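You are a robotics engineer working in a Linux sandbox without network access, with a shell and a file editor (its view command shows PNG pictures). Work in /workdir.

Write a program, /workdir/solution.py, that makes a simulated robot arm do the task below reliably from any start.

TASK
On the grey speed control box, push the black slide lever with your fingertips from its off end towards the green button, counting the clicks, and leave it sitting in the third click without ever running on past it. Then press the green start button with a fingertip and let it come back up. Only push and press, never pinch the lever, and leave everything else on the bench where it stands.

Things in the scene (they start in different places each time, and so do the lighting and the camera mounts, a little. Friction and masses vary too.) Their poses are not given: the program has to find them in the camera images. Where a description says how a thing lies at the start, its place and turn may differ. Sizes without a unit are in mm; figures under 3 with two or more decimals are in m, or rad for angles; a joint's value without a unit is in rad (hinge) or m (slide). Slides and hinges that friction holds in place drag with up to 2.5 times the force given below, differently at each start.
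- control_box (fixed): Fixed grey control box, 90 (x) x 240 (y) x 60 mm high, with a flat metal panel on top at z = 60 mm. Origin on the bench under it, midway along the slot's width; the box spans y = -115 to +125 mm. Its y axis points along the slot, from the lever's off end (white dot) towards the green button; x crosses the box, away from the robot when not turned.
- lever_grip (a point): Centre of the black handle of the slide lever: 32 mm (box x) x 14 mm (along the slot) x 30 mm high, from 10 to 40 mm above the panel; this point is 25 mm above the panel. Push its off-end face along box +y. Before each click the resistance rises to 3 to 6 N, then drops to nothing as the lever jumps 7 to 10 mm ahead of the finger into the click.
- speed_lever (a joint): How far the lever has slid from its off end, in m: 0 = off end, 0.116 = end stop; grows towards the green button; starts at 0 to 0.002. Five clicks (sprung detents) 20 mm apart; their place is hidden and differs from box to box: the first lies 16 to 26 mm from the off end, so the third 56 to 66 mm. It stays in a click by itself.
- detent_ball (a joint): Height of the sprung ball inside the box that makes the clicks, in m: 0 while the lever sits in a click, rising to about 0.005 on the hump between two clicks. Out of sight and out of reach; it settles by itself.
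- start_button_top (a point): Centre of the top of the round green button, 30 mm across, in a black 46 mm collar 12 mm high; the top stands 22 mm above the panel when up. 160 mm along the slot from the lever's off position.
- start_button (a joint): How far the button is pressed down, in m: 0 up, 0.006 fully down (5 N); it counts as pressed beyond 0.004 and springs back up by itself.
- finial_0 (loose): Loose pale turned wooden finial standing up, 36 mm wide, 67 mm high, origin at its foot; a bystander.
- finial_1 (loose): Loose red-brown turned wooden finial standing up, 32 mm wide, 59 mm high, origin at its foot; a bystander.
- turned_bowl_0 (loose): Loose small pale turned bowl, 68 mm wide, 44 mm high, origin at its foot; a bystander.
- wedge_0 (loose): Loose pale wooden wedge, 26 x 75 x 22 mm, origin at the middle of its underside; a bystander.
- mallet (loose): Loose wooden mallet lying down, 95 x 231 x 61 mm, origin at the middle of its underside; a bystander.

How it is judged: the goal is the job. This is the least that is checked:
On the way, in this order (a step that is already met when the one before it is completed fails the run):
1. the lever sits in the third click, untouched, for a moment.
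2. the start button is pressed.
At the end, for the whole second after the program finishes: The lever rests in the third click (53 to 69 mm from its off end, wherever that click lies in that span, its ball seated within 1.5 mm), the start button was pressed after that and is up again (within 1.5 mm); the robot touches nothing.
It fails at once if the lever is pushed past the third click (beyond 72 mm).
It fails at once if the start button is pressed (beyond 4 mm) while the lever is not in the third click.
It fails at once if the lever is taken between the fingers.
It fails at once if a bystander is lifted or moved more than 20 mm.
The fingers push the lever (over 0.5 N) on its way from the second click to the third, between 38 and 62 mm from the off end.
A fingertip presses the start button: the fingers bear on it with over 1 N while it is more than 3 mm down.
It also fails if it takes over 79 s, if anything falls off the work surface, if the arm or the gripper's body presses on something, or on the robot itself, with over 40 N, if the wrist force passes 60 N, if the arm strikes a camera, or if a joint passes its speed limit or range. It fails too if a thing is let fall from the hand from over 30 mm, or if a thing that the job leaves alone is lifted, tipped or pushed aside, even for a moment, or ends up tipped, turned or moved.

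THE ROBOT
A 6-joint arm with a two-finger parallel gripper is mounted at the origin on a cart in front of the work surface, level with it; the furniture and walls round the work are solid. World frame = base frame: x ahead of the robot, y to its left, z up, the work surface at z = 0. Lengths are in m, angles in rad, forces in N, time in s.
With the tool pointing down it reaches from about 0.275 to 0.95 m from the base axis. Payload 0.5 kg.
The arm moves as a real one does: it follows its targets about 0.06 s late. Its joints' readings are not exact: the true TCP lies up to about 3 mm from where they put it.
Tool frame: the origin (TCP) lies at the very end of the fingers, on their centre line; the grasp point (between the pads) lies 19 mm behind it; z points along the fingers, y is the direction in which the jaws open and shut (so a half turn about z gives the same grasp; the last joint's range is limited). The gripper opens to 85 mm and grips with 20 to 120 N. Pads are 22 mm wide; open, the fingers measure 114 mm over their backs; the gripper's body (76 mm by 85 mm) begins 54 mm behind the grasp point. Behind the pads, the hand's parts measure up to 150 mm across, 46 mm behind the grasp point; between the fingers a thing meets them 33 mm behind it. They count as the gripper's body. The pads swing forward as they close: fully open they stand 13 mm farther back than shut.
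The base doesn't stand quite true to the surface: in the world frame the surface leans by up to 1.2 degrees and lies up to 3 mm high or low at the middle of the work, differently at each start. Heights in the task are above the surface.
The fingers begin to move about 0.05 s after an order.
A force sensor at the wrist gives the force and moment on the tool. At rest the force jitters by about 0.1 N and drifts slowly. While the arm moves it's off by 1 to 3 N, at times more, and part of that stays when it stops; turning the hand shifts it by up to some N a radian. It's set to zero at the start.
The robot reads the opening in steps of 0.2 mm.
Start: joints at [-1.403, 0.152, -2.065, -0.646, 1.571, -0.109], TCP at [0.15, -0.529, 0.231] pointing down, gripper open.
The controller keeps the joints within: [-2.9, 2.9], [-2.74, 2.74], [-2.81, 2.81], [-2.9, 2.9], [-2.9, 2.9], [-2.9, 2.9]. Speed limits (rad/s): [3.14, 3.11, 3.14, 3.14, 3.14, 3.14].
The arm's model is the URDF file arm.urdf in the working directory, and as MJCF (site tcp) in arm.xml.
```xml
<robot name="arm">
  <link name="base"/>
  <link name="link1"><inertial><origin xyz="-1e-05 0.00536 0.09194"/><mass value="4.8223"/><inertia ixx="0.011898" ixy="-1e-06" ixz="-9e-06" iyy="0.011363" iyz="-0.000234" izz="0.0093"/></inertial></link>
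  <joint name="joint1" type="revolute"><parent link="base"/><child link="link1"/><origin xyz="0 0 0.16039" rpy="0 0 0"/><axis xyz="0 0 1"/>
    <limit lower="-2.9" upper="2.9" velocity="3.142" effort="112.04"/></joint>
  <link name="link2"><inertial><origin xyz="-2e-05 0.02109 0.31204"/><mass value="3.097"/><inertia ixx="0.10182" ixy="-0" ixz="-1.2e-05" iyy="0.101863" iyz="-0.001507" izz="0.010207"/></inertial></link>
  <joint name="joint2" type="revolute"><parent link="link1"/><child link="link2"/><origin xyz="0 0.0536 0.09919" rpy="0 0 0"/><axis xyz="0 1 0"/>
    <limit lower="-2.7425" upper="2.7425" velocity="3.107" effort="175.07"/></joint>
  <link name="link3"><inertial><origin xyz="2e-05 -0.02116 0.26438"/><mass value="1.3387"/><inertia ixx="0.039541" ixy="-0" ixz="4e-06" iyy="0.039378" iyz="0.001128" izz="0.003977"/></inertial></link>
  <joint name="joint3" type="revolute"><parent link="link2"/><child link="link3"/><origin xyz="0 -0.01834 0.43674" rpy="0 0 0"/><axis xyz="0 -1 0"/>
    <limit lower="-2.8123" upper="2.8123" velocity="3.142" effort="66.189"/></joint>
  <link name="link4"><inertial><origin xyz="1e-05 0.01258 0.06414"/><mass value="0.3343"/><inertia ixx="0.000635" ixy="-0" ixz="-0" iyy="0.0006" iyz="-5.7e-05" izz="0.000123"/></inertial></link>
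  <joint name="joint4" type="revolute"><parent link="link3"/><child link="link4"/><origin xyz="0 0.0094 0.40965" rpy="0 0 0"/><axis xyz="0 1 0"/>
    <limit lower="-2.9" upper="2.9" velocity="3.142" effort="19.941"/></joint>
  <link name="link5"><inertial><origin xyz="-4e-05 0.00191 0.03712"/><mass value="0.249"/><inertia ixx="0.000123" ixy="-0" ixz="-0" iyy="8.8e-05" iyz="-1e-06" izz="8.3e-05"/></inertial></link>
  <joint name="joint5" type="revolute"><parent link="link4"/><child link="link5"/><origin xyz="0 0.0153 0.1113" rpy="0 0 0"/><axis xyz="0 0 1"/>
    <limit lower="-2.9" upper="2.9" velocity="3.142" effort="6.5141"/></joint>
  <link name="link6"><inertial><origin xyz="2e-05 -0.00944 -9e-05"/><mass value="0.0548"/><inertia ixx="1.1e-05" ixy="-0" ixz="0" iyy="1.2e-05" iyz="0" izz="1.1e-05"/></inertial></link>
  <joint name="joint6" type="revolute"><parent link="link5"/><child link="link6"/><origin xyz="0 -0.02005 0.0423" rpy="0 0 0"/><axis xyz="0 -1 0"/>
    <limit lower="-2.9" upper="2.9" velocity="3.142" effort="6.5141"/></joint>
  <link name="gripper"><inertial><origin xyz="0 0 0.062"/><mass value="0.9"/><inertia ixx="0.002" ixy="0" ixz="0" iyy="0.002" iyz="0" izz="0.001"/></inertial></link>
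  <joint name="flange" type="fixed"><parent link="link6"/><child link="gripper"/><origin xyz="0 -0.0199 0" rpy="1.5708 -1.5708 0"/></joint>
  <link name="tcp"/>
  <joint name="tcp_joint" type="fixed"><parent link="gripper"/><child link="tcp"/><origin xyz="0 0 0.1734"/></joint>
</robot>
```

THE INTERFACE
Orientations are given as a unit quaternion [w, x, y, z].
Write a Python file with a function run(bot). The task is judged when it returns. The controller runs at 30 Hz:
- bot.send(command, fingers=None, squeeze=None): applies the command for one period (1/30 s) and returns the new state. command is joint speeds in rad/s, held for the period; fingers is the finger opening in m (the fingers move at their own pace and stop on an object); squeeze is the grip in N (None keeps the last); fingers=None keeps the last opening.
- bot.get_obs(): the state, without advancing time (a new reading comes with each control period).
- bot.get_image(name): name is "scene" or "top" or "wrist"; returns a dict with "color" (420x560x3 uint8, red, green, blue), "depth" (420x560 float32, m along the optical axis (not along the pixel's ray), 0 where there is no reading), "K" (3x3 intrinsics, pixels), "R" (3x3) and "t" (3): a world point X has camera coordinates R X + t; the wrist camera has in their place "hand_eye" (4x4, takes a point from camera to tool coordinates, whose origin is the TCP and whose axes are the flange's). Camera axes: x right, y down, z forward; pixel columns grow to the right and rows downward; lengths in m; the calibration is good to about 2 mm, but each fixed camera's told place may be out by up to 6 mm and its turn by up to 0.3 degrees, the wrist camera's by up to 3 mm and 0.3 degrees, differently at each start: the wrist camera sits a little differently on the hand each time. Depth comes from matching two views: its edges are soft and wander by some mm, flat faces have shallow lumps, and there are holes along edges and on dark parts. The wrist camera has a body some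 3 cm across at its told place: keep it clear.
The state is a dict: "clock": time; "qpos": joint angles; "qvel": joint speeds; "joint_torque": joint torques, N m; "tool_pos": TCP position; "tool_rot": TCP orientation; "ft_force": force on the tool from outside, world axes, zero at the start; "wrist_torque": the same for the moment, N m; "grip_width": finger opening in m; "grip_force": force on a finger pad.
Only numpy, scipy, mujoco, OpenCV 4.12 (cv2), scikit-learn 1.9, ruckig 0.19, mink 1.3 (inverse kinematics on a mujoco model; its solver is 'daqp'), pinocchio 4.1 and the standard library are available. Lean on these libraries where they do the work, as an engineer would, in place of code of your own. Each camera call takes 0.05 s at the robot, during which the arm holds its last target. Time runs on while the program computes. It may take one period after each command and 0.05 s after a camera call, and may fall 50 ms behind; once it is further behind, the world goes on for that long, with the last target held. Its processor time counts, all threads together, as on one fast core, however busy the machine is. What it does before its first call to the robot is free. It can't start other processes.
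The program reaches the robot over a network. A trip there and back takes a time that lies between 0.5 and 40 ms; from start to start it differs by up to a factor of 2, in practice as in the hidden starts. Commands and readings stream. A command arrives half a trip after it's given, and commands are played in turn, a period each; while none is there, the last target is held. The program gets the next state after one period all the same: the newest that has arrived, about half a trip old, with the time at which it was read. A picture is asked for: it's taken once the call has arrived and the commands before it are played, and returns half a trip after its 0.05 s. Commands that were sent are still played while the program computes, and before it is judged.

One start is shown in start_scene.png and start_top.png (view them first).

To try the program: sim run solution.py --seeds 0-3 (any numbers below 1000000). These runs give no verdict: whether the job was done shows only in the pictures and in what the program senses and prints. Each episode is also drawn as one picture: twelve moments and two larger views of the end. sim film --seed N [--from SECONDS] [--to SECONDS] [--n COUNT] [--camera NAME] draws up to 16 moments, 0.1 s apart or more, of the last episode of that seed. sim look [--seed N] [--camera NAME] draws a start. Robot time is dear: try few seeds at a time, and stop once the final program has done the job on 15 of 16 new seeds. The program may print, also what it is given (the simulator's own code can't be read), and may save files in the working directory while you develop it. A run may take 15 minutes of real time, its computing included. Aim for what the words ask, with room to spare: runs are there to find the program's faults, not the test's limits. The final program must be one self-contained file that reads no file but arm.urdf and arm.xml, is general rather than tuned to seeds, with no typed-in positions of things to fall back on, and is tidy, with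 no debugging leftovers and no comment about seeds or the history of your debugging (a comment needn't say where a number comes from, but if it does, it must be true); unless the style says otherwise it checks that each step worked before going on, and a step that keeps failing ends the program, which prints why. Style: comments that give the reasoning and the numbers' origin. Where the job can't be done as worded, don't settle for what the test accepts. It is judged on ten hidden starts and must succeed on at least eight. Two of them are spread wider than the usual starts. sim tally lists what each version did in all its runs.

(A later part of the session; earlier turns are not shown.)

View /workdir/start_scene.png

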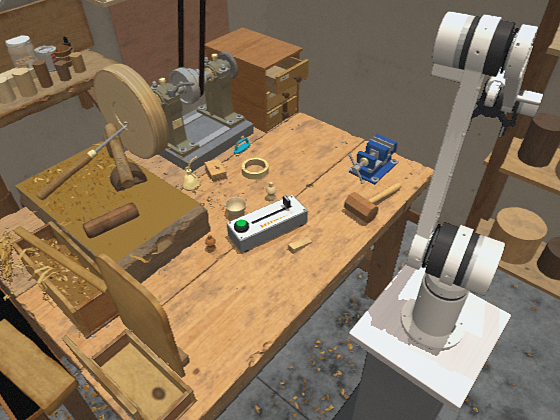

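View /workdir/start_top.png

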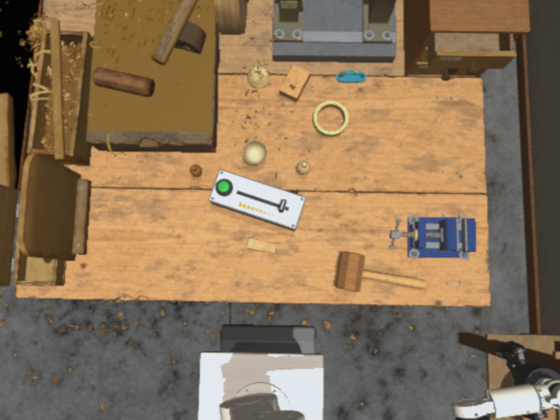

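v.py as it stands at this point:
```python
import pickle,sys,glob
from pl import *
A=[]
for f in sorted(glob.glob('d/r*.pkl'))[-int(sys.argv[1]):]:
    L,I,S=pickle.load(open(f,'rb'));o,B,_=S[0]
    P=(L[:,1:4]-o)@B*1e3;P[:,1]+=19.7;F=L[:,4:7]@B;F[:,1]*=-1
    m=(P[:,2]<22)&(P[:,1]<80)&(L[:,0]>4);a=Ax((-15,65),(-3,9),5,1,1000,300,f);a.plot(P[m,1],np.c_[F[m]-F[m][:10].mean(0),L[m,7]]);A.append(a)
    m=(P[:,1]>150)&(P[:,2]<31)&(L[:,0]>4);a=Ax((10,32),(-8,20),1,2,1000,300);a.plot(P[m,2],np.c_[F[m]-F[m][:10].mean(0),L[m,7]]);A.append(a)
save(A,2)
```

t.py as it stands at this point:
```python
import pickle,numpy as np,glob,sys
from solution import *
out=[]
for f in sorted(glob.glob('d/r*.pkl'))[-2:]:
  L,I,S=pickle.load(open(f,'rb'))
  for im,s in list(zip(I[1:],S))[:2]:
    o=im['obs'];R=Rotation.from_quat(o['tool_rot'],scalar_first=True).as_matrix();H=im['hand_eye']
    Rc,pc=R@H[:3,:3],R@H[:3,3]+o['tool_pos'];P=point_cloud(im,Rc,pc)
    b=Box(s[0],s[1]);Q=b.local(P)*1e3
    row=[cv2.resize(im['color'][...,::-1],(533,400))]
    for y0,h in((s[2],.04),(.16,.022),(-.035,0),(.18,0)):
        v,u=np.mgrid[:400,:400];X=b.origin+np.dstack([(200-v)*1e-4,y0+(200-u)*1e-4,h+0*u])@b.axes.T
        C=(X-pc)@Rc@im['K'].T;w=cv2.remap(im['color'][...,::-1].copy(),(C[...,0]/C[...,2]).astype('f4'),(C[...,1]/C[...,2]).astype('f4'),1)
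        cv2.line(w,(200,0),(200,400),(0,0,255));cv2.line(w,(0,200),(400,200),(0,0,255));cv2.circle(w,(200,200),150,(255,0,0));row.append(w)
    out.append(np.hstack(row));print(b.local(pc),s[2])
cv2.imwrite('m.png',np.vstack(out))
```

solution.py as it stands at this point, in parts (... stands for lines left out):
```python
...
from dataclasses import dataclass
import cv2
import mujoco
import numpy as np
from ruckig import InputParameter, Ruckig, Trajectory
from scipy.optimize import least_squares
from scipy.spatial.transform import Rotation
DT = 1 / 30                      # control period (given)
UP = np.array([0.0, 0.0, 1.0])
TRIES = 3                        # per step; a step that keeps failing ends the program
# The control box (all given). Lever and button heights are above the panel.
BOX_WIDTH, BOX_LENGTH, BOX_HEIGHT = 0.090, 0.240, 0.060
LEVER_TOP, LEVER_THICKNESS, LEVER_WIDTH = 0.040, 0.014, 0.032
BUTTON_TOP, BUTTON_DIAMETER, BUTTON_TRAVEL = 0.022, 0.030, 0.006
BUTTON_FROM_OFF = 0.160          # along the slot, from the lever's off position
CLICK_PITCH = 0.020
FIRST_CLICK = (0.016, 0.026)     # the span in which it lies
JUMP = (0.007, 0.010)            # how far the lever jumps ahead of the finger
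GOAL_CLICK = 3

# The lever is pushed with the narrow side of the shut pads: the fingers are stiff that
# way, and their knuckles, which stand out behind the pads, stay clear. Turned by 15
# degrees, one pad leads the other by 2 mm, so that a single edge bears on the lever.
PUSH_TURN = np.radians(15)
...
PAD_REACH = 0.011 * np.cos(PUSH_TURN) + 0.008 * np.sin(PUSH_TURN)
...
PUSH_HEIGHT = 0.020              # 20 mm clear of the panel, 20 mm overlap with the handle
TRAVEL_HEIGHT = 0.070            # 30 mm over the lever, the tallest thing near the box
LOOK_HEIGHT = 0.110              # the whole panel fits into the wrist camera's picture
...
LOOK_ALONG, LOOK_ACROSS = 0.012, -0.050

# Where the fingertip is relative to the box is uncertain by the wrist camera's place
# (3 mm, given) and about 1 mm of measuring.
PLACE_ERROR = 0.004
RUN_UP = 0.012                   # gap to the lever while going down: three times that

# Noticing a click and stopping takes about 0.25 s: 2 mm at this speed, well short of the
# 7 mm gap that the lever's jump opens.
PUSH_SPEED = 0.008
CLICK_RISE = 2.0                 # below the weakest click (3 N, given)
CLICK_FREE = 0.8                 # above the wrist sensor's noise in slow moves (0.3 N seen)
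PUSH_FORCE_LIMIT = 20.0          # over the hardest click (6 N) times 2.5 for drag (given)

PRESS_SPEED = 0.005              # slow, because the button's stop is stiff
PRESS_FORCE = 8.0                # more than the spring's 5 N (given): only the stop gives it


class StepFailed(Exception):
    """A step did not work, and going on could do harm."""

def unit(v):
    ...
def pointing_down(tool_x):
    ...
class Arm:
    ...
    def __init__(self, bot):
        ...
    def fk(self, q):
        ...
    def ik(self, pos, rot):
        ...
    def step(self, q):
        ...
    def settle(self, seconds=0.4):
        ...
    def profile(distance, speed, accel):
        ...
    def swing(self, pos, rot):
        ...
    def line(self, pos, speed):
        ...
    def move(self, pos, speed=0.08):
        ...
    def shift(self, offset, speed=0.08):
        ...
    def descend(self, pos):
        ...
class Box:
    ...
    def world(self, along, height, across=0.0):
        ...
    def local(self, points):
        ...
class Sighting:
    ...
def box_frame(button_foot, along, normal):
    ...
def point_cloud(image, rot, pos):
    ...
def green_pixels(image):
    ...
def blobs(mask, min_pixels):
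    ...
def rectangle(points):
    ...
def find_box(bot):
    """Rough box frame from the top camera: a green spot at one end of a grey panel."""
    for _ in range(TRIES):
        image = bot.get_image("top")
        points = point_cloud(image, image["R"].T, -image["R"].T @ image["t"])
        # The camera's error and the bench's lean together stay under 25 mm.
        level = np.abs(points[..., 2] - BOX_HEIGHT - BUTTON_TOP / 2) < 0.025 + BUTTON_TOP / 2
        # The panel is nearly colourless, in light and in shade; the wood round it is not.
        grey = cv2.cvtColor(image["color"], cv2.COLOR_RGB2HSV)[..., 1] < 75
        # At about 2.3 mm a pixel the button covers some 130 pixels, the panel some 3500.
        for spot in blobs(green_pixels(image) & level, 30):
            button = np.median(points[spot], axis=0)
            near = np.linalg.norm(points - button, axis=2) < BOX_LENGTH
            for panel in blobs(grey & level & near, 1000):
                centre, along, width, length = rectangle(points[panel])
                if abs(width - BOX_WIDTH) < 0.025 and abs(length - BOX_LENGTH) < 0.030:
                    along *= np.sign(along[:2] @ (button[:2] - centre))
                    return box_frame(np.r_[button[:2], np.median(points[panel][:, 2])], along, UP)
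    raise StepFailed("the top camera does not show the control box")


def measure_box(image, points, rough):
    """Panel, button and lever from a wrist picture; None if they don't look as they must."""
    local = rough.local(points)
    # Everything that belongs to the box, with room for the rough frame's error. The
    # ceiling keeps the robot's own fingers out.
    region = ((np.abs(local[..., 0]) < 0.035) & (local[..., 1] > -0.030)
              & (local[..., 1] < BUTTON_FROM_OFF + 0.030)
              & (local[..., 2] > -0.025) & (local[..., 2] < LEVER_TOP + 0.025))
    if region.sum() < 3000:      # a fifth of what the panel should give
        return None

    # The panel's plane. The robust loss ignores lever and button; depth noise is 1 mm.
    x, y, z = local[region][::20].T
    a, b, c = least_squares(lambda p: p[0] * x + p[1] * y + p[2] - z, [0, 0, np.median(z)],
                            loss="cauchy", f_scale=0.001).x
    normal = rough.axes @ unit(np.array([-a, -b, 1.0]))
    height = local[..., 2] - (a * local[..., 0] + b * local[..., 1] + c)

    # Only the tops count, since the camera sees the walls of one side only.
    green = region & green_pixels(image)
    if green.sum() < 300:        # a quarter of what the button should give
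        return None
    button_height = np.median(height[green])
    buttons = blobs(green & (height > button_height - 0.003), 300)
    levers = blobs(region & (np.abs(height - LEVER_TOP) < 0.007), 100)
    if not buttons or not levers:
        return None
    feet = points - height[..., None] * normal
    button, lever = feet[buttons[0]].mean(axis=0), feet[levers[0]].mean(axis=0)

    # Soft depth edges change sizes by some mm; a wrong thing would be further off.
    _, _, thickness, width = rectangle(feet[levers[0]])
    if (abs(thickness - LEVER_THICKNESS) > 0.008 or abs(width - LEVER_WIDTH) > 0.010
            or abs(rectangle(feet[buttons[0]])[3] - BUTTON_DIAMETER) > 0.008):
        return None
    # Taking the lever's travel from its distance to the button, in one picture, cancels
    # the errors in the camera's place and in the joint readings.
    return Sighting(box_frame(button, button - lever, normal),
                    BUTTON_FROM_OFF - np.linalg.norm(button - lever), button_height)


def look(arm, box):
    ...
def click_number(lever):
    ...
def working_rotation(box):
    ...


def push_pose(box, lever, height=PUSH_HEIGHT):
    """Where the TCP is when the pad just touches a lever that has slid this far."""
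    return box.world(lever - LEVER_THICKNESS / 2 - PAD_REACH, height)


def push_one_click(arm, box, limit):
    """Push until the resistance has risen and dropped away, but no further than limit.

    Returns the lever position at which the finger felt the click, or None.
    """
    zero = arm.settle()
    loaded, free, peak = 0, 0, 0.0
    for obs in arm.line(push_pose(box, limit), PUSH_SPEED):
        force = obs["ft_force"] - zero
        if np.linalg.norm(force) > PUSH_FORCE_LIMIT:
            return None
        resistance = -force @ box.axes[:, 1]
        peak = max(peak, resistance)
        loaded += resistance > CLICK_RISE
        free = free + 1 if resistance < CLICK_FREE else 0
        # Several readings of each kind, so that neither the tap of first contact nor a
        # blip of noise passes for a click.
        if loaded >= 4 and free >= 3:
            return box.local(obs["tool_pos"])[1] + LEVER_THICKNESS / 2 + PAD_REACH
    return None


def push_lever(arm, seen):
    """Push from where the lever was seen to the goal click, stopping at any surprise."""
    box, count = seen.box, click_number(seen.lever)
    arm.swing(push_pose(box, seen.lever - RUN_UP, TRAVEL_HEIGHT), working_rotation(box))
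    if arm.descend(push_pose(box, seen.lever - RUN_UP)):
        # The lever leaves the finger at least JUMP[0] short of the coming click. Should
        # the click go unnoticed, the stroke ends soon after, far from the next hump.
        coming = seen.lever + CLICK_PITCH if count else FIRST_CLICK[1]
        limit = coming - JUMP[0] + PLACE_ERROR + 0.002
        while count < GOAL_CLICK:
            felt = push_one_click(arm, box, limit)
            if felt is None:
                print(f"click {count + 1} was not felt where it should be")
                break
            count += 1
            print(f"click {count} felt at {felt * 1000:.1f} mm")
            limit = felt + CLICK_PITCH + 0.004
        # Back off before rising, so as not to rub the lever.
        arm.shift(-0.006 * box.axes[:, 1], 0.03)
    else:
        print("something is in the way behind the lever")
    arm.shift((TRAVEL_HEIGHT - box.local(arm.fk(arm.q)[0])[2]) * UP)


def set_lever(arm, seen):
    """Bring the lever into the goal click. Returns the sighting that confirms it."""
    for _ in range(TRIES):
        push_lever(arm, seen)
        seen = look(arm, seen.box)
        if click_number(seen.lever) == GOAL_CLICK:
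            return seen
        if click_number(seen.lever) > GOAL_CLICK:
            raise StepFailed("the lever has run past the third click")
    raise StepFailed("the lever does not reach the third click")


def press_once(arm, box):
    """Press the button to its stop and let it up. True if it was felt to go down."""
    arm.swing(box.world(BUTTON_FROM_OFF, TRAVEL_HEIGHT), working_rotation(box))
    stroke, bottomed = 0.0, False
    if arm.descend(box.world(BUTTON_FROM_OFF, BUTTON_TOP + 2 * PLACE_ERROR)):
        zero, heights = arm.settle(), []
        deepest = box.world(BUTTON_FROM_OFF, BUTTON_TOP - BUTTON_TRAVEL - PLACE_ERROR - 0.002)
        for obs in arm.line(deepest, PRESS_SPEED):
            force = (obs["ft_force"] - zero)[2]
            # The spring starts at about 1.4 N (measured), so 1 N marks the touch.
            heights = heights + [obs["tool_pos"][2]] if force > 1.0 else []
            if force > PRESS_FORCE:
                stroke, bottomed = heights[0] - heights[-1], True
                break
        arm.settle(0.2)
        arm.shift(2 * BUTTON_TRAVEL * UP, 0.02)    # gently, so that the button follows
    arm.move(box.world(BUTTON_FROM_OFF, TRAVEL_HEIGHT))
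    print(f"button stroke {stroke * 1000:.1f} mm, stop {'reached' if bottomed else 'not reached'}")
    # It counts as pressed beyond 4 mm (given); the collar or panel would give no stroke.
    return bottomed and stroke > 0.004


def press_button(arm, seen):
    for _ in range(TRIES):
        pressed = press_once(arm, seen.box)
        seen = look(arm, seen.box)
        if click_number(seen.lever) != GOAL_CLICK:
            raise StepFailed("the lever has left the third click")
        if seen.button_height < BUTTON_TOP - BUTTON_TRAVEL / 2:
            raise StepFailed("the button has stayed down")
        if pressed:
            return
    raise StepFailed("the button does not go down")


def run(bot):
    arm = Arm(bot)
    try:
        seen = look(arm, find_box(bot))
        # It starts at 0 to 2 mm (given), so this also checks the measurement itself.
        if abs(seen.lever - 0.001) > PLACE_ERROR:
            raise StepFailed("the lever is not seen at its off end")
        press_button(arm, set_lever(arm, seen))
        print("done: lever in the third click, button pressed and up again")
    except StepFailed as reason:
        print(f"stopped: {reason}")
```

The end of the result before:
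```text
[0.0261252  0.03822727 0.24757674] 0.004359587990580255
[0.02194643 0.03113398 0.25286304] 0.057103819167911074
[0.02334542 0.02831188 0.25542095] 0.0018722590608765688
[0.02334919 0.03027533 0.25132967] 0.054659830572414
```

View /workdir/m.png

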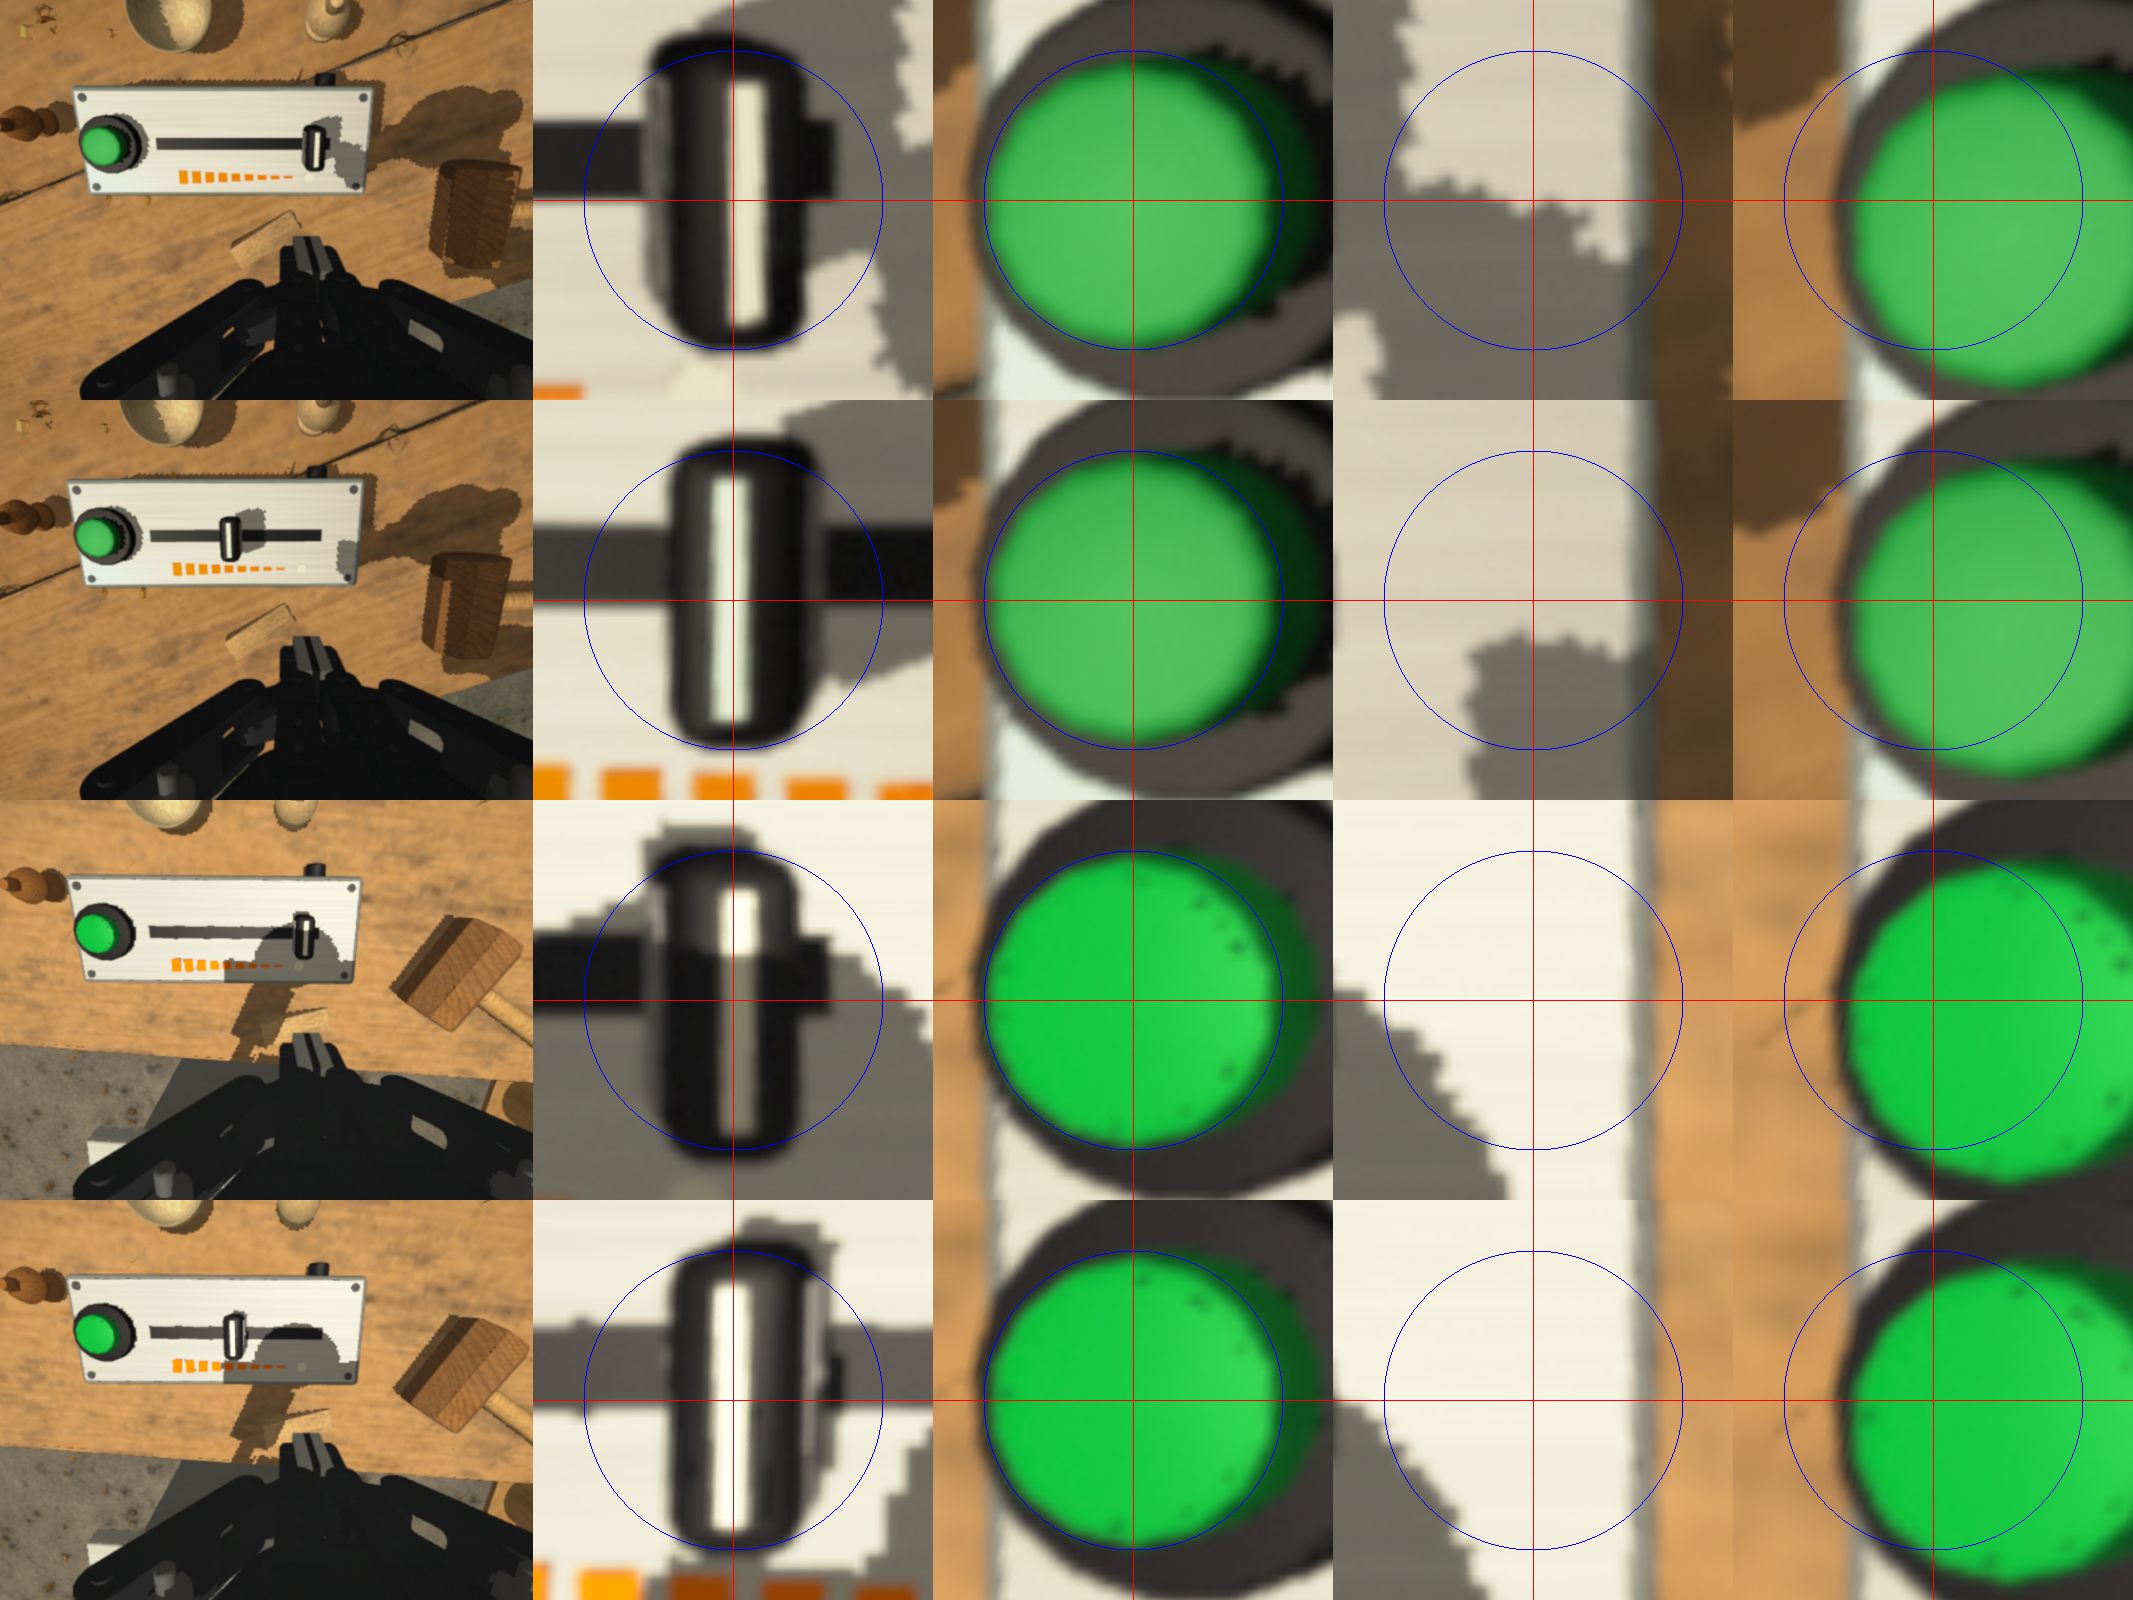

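```bash
cd /workdir; python - <<'E'
s=open('solution.py').read()
def rep(a,b):
    global s
    assert s.count(a)==1,a
    s=s.replace(a,b)
def between(a,b,new):
    global s
    i=s.index(a);j=s.index(b,i);s=s[:i]+new+s[j:]
between("# Noticing a click","PRESS_SPEED",'''# Measured on the lever: the resistance peaks as it leaves a click and fades to nothing
# over the next 12 to 13 mm. Where it has just faded, friction can still hold the lever on
# top of the hump. So a click counts only once the finger has gone on for FREE_RUN without
# touching: then the lever has run away by itself.
FREE_RUN = 0.004
# Stopping takes about 0.12 s (network and the arm's lag), 1 mm at this speed, so the
# finger halts 5 mm into the gap of 7 mm or more that the lever's jump opens.
PUSH_SPEED = 0.008
# The clicks are felt with the pads' own sensor, which unlike the wrist's does not drift.
CLICK_LOADED = 1.5               # half of the weakest click (3 N, given)
CLICK_FREE = 0.2                 # untouched pads read zero
JAM_FORCE = 20.0                 # over the hardest click (6 N) times 2.5 for drag (given)

''')
rep('''    button, lever = feet[buttons[0]].mean(axis=0), feet[levers[0]].mean(axis=0)
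''','')
rep('''    # Taking the lever's travel''','''    button, lever = feet[buttons[0]].mean(axis=0), feet[levers[0]].mean(axis=0)
    box = box_frame(button, button - lever, normal)

    # The white stripe on the black handle shows its place along the slot more sharply than
    # its outline in depth. It covers a third of the top, so the brightest fifth is stripe.
    top = levers[0] & (cv2.erode(cv2.morphologyEx(levers[0].astype(np.uint8), cv2.MORPH_CLOSE,
                                                  np.ones((5, 5))), np.ones((5, 5))) > 0)
    if not top.any():
        return None
    brightness = image["color"][top].sum(axis=1)
    stripe = feet[top][brightness >= np.percentile(brightness, 80)]
    # Taking the lever's travel''')
between("    return Sighting(box_frame","def look",'''    return Sighting(box, np.median(box.local(stripe)[:, 1]), button_height)


''')
between("def push_one_click","def set_lever",'''def push_one_click(arm, box, limit):
    """Push until the lever has jumped into the next click, but no further than limit.

    Returns the lever position at which it left the finger, or None if it did not.
    """
    zero = arm.settle()
    loaded, released = 0, None
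    for obs in arm.line(push_pose(box, limit), PUSH_SPEED):
        if np.linalg.norm(obs["ft_force"] - zero) > JAM_FORCE:
            leave_lever(arm, box)
            raise StepFailed("the lever is jammed")
        here = box.local(obs["tool_pos"])[1] + LEVER_THICKNESS / 2 + PAD_REACH
        load = 2 * obs["grip_force"]    # it reads the mean of the two pads (measured)
        loaded += load > CLICK_LOADED
        # It takes several loaded readings, so the tap of first contact is no hump.
        if load > CLICK_FREE or loaded < 4:
            released = None
        elif released is None:
            released = here
        elif here - released > FREE_RUN:
            return released
    return None


def leave_lever(arm, box):
    """Back off before rising, so as not to rub the lever."""
    arm.shift(-0.006 * box.axes[:, 1], 0.03)
    arm.shift((TRAVEL_HEIGHT - box.local(arm.fk(arm.q)[0])[2]) * UP)


def push_lever(arm, seen):
    """Push from where the lever was seen to the goal click, stopping at any surprise."""
    box, count = seen.box, click_number(seen.lever)
    arm.swing(push_pose(box, seen.lever - RUN_UP, TRAVEL_HEIGHT), working_rotation(box))
    if not arm.descend(push_pose(box, seen.lever - RUN_UP)):
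        print("something is in the way behind the lever")
        leave_lever(arm, box)
        return
    # Each stroke has an end a little beyond where its click must have been felt, so that a
    # click that goes unnoticed does not carry the lever on past the goal. The first end
    # comes from the camera, the others, more exactly, from the click before.
    coming = seen.lever + CLICK_PITCH if count else FIRST_CLICK[1]
    limit = coming - LEAST_JUMP + FREE_RUN + PLACE_ERROR + 0.001
    while count < GOAL_CLICK:
        released = push_one_click(arm, box, limit)
        if released is None:
            print(f"click {count + 1} was not felt where it should be")
            break
        count += 1
        print(f"click {count}: the lever jumped ahead at {released * 1000:.1f} mm")
        limit = released + CLICK_PITCH + FREE_RUN + 0.003
    leave_lever(arm, box)


''')
rep("JUMP = (0.007, 0.010)            # how far the lever jumps ahead of the finger","LEAST_JUMP = 0.007               # the lever jumps 7 to 10 mm ahead of the finger")
rep('''        # It starts at 0 to 2 mm (given), so this also checks the measurement itself.
        if abs(seen.lever - 0.001) > PLACE_ERROR:''','''        # It starts at 0 to 2 mm (given), so this also checks the measurement itself, which
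        # must be good to 5 mm to tell the clicks apart.
        if abs(seen.lever - 0.001) > 0.005:''')
open('solution.py','w').write(s)
E
cat solution.py wrap.txt > dev.py; sim run dev.py --seeds 2-5; python v.py 4
```

View /workdir/m.png

```text
seed 2: ran (35.01 s)
  peaks (forces smoothed over 0.04 s; joint_speed as a share of its limit): {'wrist_N': 13.15, 'joint_speed': 0.26}
  printed:
    seen: lever at 3.0 mm, button top 20.6 mm above the panel
    click 1: the lever jumped ahead at 19.3 mm
    click 2: the lever jumped ahead at 39.3 mm
    click 3: the lever jumped ahead at 59.4 mm
    seen: lever at 64.4 mm, button top 20.5 mm above the panel
    button stroke 6.1 mm, stop reached
    seen: lever at 64.6 mm, button top 20.7 mm above the panel
    done: lever in the third click, button pressed and up again
    d/r1799214494701.pkl
seed 3: ran (34.66 s)
  peaks (forces smoothed over 0.04 s; joint_speed as a share of its limit): {'wrist_N': 15.43, 'joint_speed': 0.26}
  printed:
    seen: lever at 1.5 mm, button top 20.7 mm above the panel
    click 1: the lever jumped ahead at 15.8 mm
    click 2: the lever jumped ahead at 35.8 mm
    click 3: the lever jumped ahead at 55.9 mm
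    seen: lever at 62.0 mm, button top 20.7 mm above the panel
    button stroke 6.2 mm, stop reached
    seen: lever at 61.8 mm, button top 20.6 mm above the panel
    done: lever in the third click, button pressed and up again
    d/r1799214495825.pkl
seed 4: ran (34.13 s)
  peaks (forces smoothed over 0.04 s; joint_speed as a share of its limit): {'wrist_N': 13.44, 'joint_speed': 0.26}
  printed:
    seen: lever at 0.9 mm, button top 20.8 mm above the panel
    click 1: the lever jumped ahead at 15.1 mm
    click 2: the lever jumped ahead at 35.2 mm
    click 3: the lever jumped ahead at 55.3 mm
    seen: lever at 62.0 mm, button top 20.7 mm above the panel
    button stroke 6.0 mm, stop reached
    seen: lever at 62.1 mm, button top 20.6 mm above the panel
    done: lever in the third click, button pressed and up again
    d/r1799214495008.pkl
seed 5: ran (34.56 s)
  peaks (forces smoothed over 0.04 s; joint_speed as a share of its limit): {'wrist_N': 14.76, 'joint_speed': 0.26}
  printed:
    seen: lever at 1.7 mm, button top 20.8 mm above the panel
    click 1: the lever jumped ahead at 19.4 mm
    click 2: the lever jumped ahead at 39.4 mm
    click 3: the lever jumped ahead at 59.5 mm
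    seen: lever at 64.3 mm, button top 20.8 mm above the panel
    button stroke 6.2 mm, stop reached
    seen: lever at 64.6 mm, button top 20.7 mm above the panel
    done: lever in the third click, button pressed and up again
    d/r1799214494834.pkl
seed 2 drawn, picture: /workdir/pics/film_9_2.png
seed 3 drawn, picture: /workdir/pics/film_9_3.png
seed 4 drawn, picture: /workdir/pics/film_9_4.png
seed 5 drawn, picture: /workdir/pics/film_9_5.png
4 run
```

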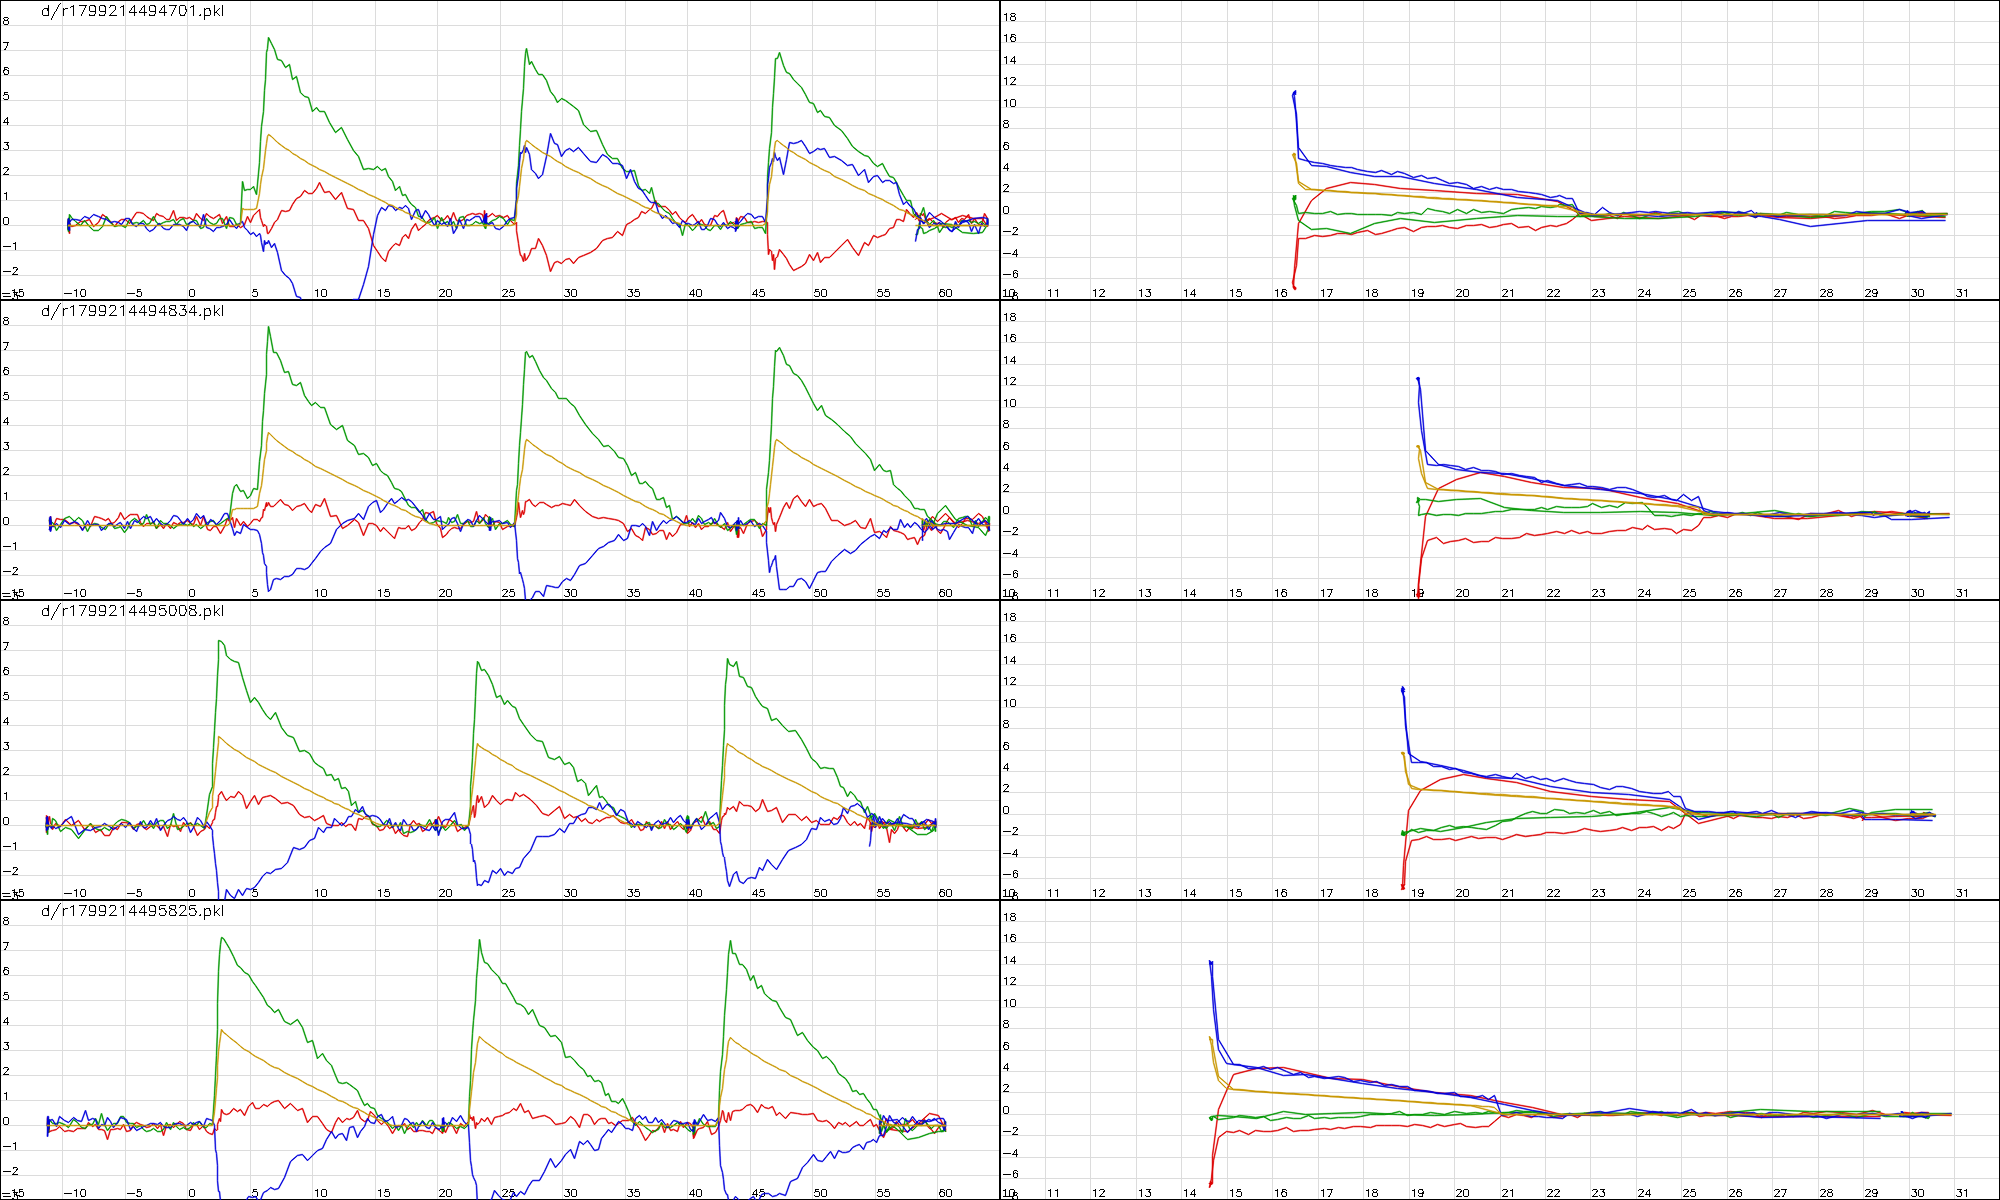

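View /workdir/pics/film_9_5.png

```bash
cd /workdir; python - <<'E'
s=open('solution.py').read()
def rep(a,b):
    global s
    assert s.count(a)==1,a
    s=s.replace(a,b)
def between(a,b,new):
    global s
    i=s.index(a);j=s.index(b,i);s=s[:i]+new+s[j:]
between("# Measured on the lever","# The clicks are felt",'''# Measured on the lever: the resistance peaks as it leaves a click and fades to nothing
# over the next 13 mm; then the lever jumps about 6.5 mm. Where the resistance has only
# just faded, friction can still hold the lever on top of the hump. So a click counts once
# the finger has gone on for half the jump without touching: the lever has run away.
FREE_RUN = 0.003
# Stopping takes about 0.12 s (network and the arm's lag), 1 mm at this speed, so the
# finger halts some 2.5 mm short of the lever in its new click.
PUSH_SPEED = 0.008
''')
rep('''        # The panel is nearly colourless, in light and in shade; the wood round it is not.
        grey = cv2.cvtColor(image["color"], cv2.COLOR_RGB2HSV)[..., 1] < 75
''','''        saturation = cv2.cvtColor(image["color"], cv2.COLOR_RGB2HSV)[..., 1]
''')
rep('''            near = np.linalg.norm(points - button, axis=2) < BOX_LENGTH
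            for panel in blobs(grey & level & near, 1000):
''','''            distance = np.linalg.norm(points - button, axis=2)
            # Most of what is at this level near the button is panel, and shows the light's
            # tint. Wooden things beside the box are far more strongly coloured than that.
            grey = saturation < np.median(saturation[level & (distance < BOX_WIDTH)]) + 35
            for panel in blobs(grey & level & (distance < BOX_LENGTH), 1000):
''')
between("    top = levers[0] &","    if not top.any()",'''    # The rim is left out: the bright panel shows there where the depth edge has wandered.
    kernel = np.ones((5, 5), np.uint8)
    filled = cv2.morphologyEx(levers[0].astype(np.uint8), cv2.MORPH_CLOSE, kernel)
    top = levers[0] & (cv2.erode(filled, kernel) > 0)
''')
open('solution.py','w').write(s)
E
cat > t.py <<'E'
import pickle,numpy as np,glob,sys
import solution
from solution import *
_r=solution.rectangle
def rr(p):
    r=_r(p);print('  n=%d %.1fx%.1f'%(len(p),r[2]*1e3,r[3]*1e3),end='');return r
solution.rectangle=rr
for f in sorted(glob.glob('d/r*.pkl'))[-4:]:
  L,I,S=pickle.load(open(f,'rb'))
  for g in([1,1,1],[1,.85,.6],[.65,.8,1],[.45,.45,.45],[1.4,1.4,1.4]):
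    tint=lambda im:dict(im,color=np.clip(im['color']*g,0,255).astype('u1'))
    class B:
        def get_image(s,n): return tint(I[0])
    b=find_box(B());print(np.round((b.origin-S[0][0])*1e3),end='')
    for im in I[1:3]:
        o=im['obs'];R=Rotation.from_quat(o['tool_rot'],scalar_first=True).as_matrix();H=im['hand_eye']
        s=measure_box(tint(im),point_cloud(im,R@H[:3,:3],R@H[:3,3]+o['tool_pos']),b);print(' -> %.1f'%(s.lever*1e3),end='')
    print()
  m=L[:,0]<3;print('swing z',np.round(L[m][::10,1:4],2).tolist(),'q6',L[:,-1].min(),L[:,-1].max())
E
python t.py
```

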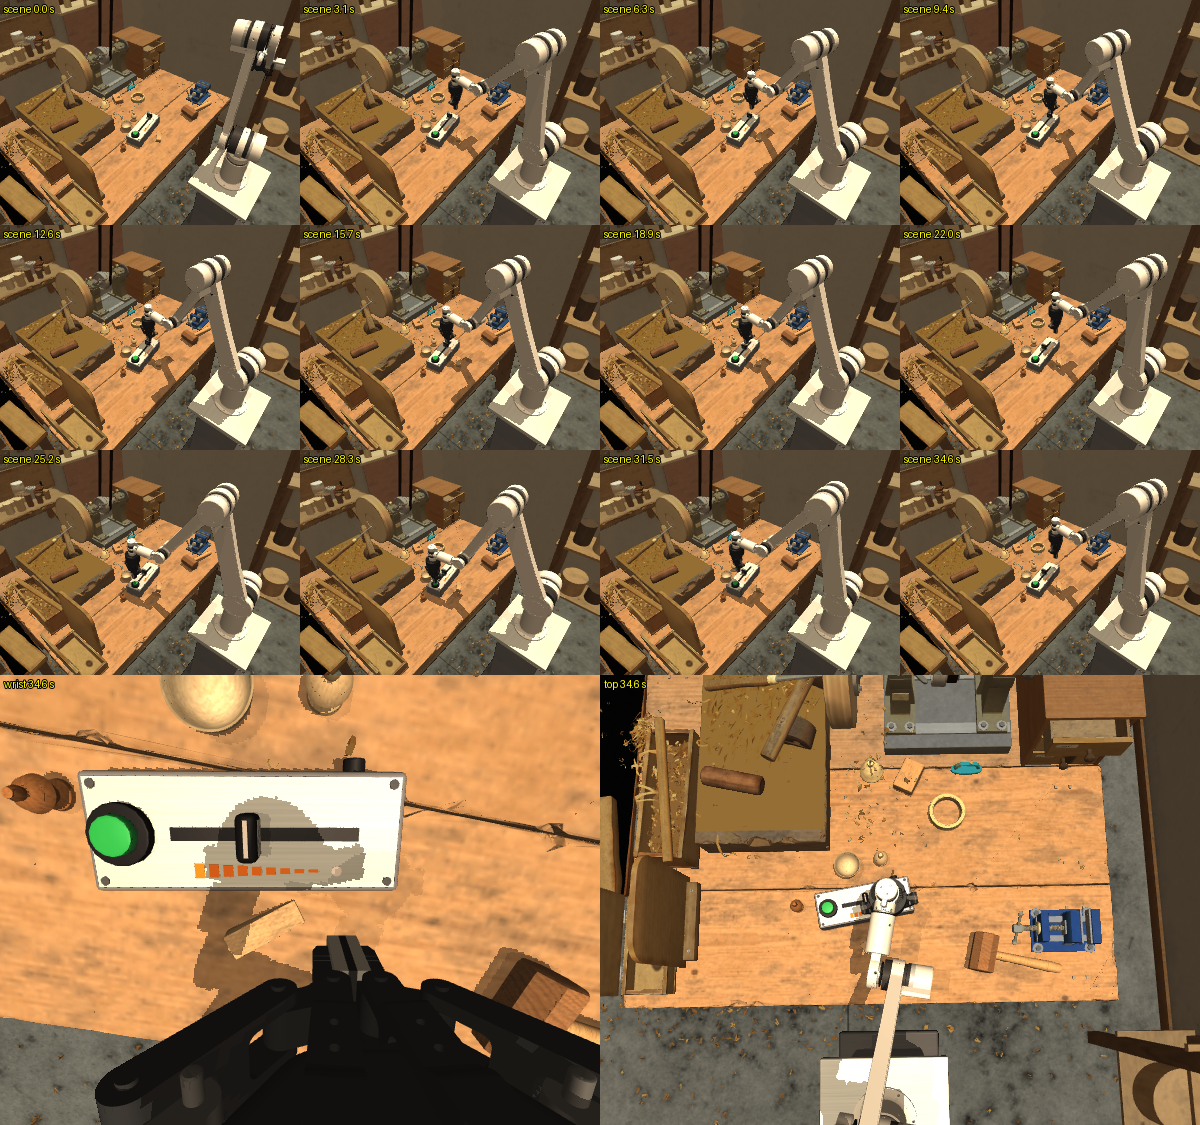

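```text
  n=2562 92.9x242.0[ 9.  2. -5.]  n=815 14.6x31.2  n=1325 28.6x30.2 -> 3.0  n=785 15.0x30.6  n=1250 27.2x30.0 -> 64.4
  n=2623 93.9x242.8[ 8.  2. -5.]  n=815 14.6x31.2  n=1313 28.2x30.1 -> 3.0  n=784 15.0x30.6  n=1242 27.2x30.0 -> 64.4
  n=2688 95.4x244.0[10.  2. -5.]  n=815 14.6x31.2  n=1316 28.7x30.1 -> 2.9  n=785 15.0x30.6  n=1246 27.2x30.0 -> 64.4
  n=2560 92.9x242.0[ 9.  4. -5.]  n=816 14.6x31.2  n=1215 28.1x28.1 -> 2.2  n=785 15.0x30.6  n=1178 27.2x29.3 -> 63.8
  n=2589 91.0x242.2[12.  1. -5.]  n=815 14.6x31.2  n=1328 29.1x29.9 -> 3.0  n=785 15.0x30.6  n=1252 27.2x30.0 -> 64.5
swing z [[0.15, -0.53, 0.23], [0.17, -0.52, 0.23], [0.27, -0.47, 0.22], [0.38, -0.37, 0.2], [0.46, -0.25, 0.19], [0.49, -0.13, 0.17], [0.5, -0.09, 0.17], [0.5, -0.09, 0.17], [0.5, -0.09, 0.17]] q6 -1.3303226064602947 0.06717105985962023
  n=2731 94.5x241.1[-2.  2. -3.]  n=841 15.0x31.4  n=1303 28.6x29.5 -> 1.7  n=767 14.7x31.0  n=1283 28.9x29.4 -> 64.2
  n=2705 94.2x240.1[-1.  2. -3.]  n=841 15.0x31.4  n=1300 27.5x30.5 -> 1.7  n=767 14.7x31.0  n=1281 28.9x29.4 -> 64.3
  n=2829 97.5x244.7[-0.  2. -3.]  n=842 15.0x31.4  n=1305 28.4x29.9 -> 1.7  n=767 14.7x31.0  n=1285 28.9x29.4 -> 64.3
  n=2731 94.5x241.1[-2.  2. -3.]  n=838 14.9x31.4  n=1268 27.6x28.9 -> 1.5  n=767 14.7x31.0  n=1262 28.2x29.5 -> 64.2
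  n=2712 94.2x240.1[-1.  2. -3.]  n=838 14.9x31.4  n=1303 28.6x29.5 -> 1.8  n=767 14.7x31.0  n=1284 28.9x29.4 -> 64.3
swing z [[0.15, -0.53, 0.23], [0.17, -0.52, 0.23], [0.27, -0.47, 0.22], [0.38, -0.38, 0.21], [0.45, -0.26, 0.19], [0.49, -0.12, 0.18], [0.5, -0.04, 0.17], [0.5, -0.02, 0.17], [0.5, -0.02, 0.17]] q6 -1.700882850920907 -0.10917170988072973
  n=2714 94.2x240.3[-6.  3. -4.]  n=845 13.9x30.3  n=1287 28.3x29.4 -> 0.9  n=774 14.0x29.5  n=1244 28.8x29.4 -> 62.0
  n=2697 93.6x239.9[-6.  3. -4.]  n=845 13.9x30.3  n=1286 28.3x29.4 -> 0.9  n=774 14.0x29.5  n=1241 28.8x29.4 -> 62.0
  n=2808 96.1x242.8[-6.  2. -4.]  n=845 13.9x30.3  n=1286 28.3x29.4 -> 1.0  n=774 14.0x29.5  n=1243 28.8x29.4 -> 62.0
  n=2712 94.2x240.3[-6.  3. -4.]  n=845 13.9x30.3  n=1237 27.8x28.7 -> 0.7  n=774 14.0x29.5  n=1179 27.2x29.3 -> 61.7
  n=2725 93.6x240.3[-6.  3. -4.]  n=845 13.9x30.3  n=1287 28.3x29.4 -> 1.0  n=774 14.0x29.5  n=1244 28.8x29.4 -> 62.0
swing z [[0.15, -0.53, 0.23], [0.17, -0.52, 0.23], [0.27, -0.48, 0.22], [0.38, -0.38, 0.21], [0.47, -0.26, 0.19], [0.51, -0.13, 0.18], [0.52, -0.07, 0.17], [0.52, -0.06, 0.17], [0.52, -0.06, 0.17]] q6 -1.7467511607947588 -0.10915726055153847
  n=2831 92.7x240.9[-1. -3.  3.]  n=705 14.7x31.3  n=1259 29.0x29.7 -> 1.5  n=810 13.5x30.5  n=1248 28.6x28.9 -> 62.0
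  n=2914 93.2x242.0[-2. -3.  3.]  n=705 14.7x31.3  n=1259 29.0x29.7 -> 1.5  n=810 13.5x30.5  n=1248 28.6x28.9 -> 62.0
  n=3079 101.7x256.1[-6. -3.  3.]  n=701 14.7x31.1  n=1263 29.1x29.7 -> 1.5  n=810 13.5x30.5  n=1249 28.6x28.9 -> 61.9
  n=2828 92.7x240.9[-1. -3.  3.]  n=705 14.7x31.3  n=1254 29.0x29.4 -> 1.5  n=810 13.5x30.5  n=1241 28.4x28.5 -> 62.0
  n=2858 92.4x240.5[-2. -3.  3.]  n=700 14.7x31.1  n=1259 29.0x29.7 -> 1.5  n=810 13.5x30.5  n=1248 28.6x28.9 -> 62.0
swing z [[0.15, -0.53, 0.23], [0.17, -0.52, 0.23], [0.26, -0.45, 0.22], [0.35, -0.33, 0.21], [0.39, -0.21, 0.19], [0.39, -0.11, 0.18], [0.39, -0.08, 0.17], [0.39, -0.08, 0.17], [0.39, -0.08, 0.17]] q6 -1.7739177940054507 -0.10916769352589949
```

```bash
cd /workdir; python - <<'E'
s=open('solution.py').read()
def rep(a,b):
    global s
    assert s.count(a)==1,a
    s=s.replace(a,b)
rep("the panel some 3500","the bare panel 2700")
rep("# a fifth of what the panel should give","# a clear view gives over 20000")
rep('''def press_button(arm, seen):
''','''def press_button(arm, seen):
    up_height = seen.button_height
''')
rep("if seen.button_height < BUTTON_TOP - BUTTON_TRAVEL / 2:","if seen.button_height < up_height - 0.0015:    # up means within 1.5 mm (given)")
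open('solution.py','w').write(s)
E
cat solution.py > dev.py; cat >> dev.py <<'E'
_run=run
def run(bot):
    class B:
        get_obs=staticmethod(bot.get_obs); get_image=staticmethod(bot.get_image)
        def send(s,*a,**k): return dict(bot.send(*a,**k),grip_force=0.)
    _run(B())
E
sim run dev.py --seeds 6; cat solution.py | sed -n 20,75p
```

```text
seed 6: ran (56.96 s)
  peaks (forces smoothed over 0.04 s; joint_speed as a share of its limit): {'wrist_N': 14.69, 'joint_speed': 0.26}
  printed:
    seen: lever at 3.4 mm, button top 20.5 mm above the panel
    click 1 was not felt where it should be
    seen: lever at 24.2 mm, button top 20.6 mm above the panel
    click 2 was not felt where it should be
    seen: lever at 43.5 mm, button top 20.6 mm above the panel
    click 3 was not felt where it should be
    seen: lever at 63.7 mm, button top 20.6 mm above the panel
    button stroke 6.1 mm, stop reached
    seen: lever at 63.7 mm, button top 20.7 mm above the panel
    done: lever in the third click, button pressed and up again
seed 6 drawn, picture: /workdir/pics/film_10_6.png
1 run

DT = 1 / 30                      # control period (given)
UP = np.array([0.0, 0.0, 1.0])
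TRIES = 3                        # per step; a step that keeps failing ends the program

# The control box (all given). Lever and button heights are above the panel.
BOX_WIDTH, BOX_LENGTH, BOX_HEIGHT = 0.090, 0.240, 0.060
LEVER_TOP, LEVER_THICKNESS, LEVER_WIDTH = 0.040, 0.014, 0.032
BUTTON_TOP, BUTTON_DIAMETER, BUTTON_TRAVEL = 0.022, 0.030, 0.006
BUTTON_FROM_OFF = 0.160          # along the slot, from the lever's off position
CLICK_PITCH = 0.020
FIRST_CLICK = (0.016, 0.026)     # the span in which it lies
LEAST_JUMP = 0.007               # the lever jumps 7 to 10 mm ahead of the finger
GOAL_CLICK = 3

# The lever is pushed with the narrow side of the shut pads: the fingers are stiff that
# way, and their knuckles, which stand out behind the pads, stay clear. Turned by 15
# degrees, one pad leads the other by 2 mm, so that a single edge bears on the lever.
PUSH_TURN = np.radians(15)
# From the TCP to that edge: pads are 22 mm wide (given) and about 8 mm thick (seen in
# the wrist camera's depth picture).
PAD_REACH = 0.011 * np.cos(PUSH_TURN) + 0.008 * np.sin(PUSH_TURN)

# Fingertip heights above the panel.
PUSH_HEIGHT = 0.020              # 20 mm clear of the panel, 20 mm overlap with the handle
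TRAVEL_HEIGHT = 0.070            # 30 mm over the lever, the tallest thing near the box
LOOK_HEIGHT = 0.110              # the whole panel fits into the wrist camera's picture

# The wrist camera sits about 70 mm ahead of the fingers and 20 mm to one side (hand_eye).
# This TCP place puts it nearly over the slot, midway between the off end and the third
# click: seen at a slant, the lever's wall would pull its measured place by some 2 mm.
LOOK_ALONG, LOOK_ACROSS = 0.012, -0.050

# Where the fingertip is relative to the box is uncertain by the wrist camera's place
# (3 mm, given) and about 1 mm of measuring.
PLACE_ERROR = 0.004
RUN_UP = 0.012                   # gap to the lever while going down: three times that

# Measured on the lever: the resistance peaks as it leaves a click and fades to nothing
# over the next 13 mm; then the lever jumps about 6.5 mm. Where the resistance has only
# just faded, friction can still hold the lever on top of the hump. So a click counts once
# the finger has gone on for half the jump without touching: the lever has run away.
FREE_RUN = 0.003
# Stopping takes about 0.12 s (network and the arm's lag), 1 mm at this speed, so the
# finger halts some 2.5 mm short of the lever in its new click.
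PUSH_SPEED = 0.008
# The clicks are felt with the pads' own sensor, which unlike the wrist's does not drift.
CLICK_LOADED = 1.5               # half of the weakest click (3 N, given)
CLICK_FREE = 0.2                 # untouched pads read zero
JAM_FORCE = 20.0                 # over the hardest click (6 N) times 2.5 for drag (given)

PRESS_SPEED = 0.005              # slow, because the button's stop is stiff
PRESS_FORCE = 8.0                # more than the spring's 5 N (given): only the stop gives it


class StepFailed(Exception):
```

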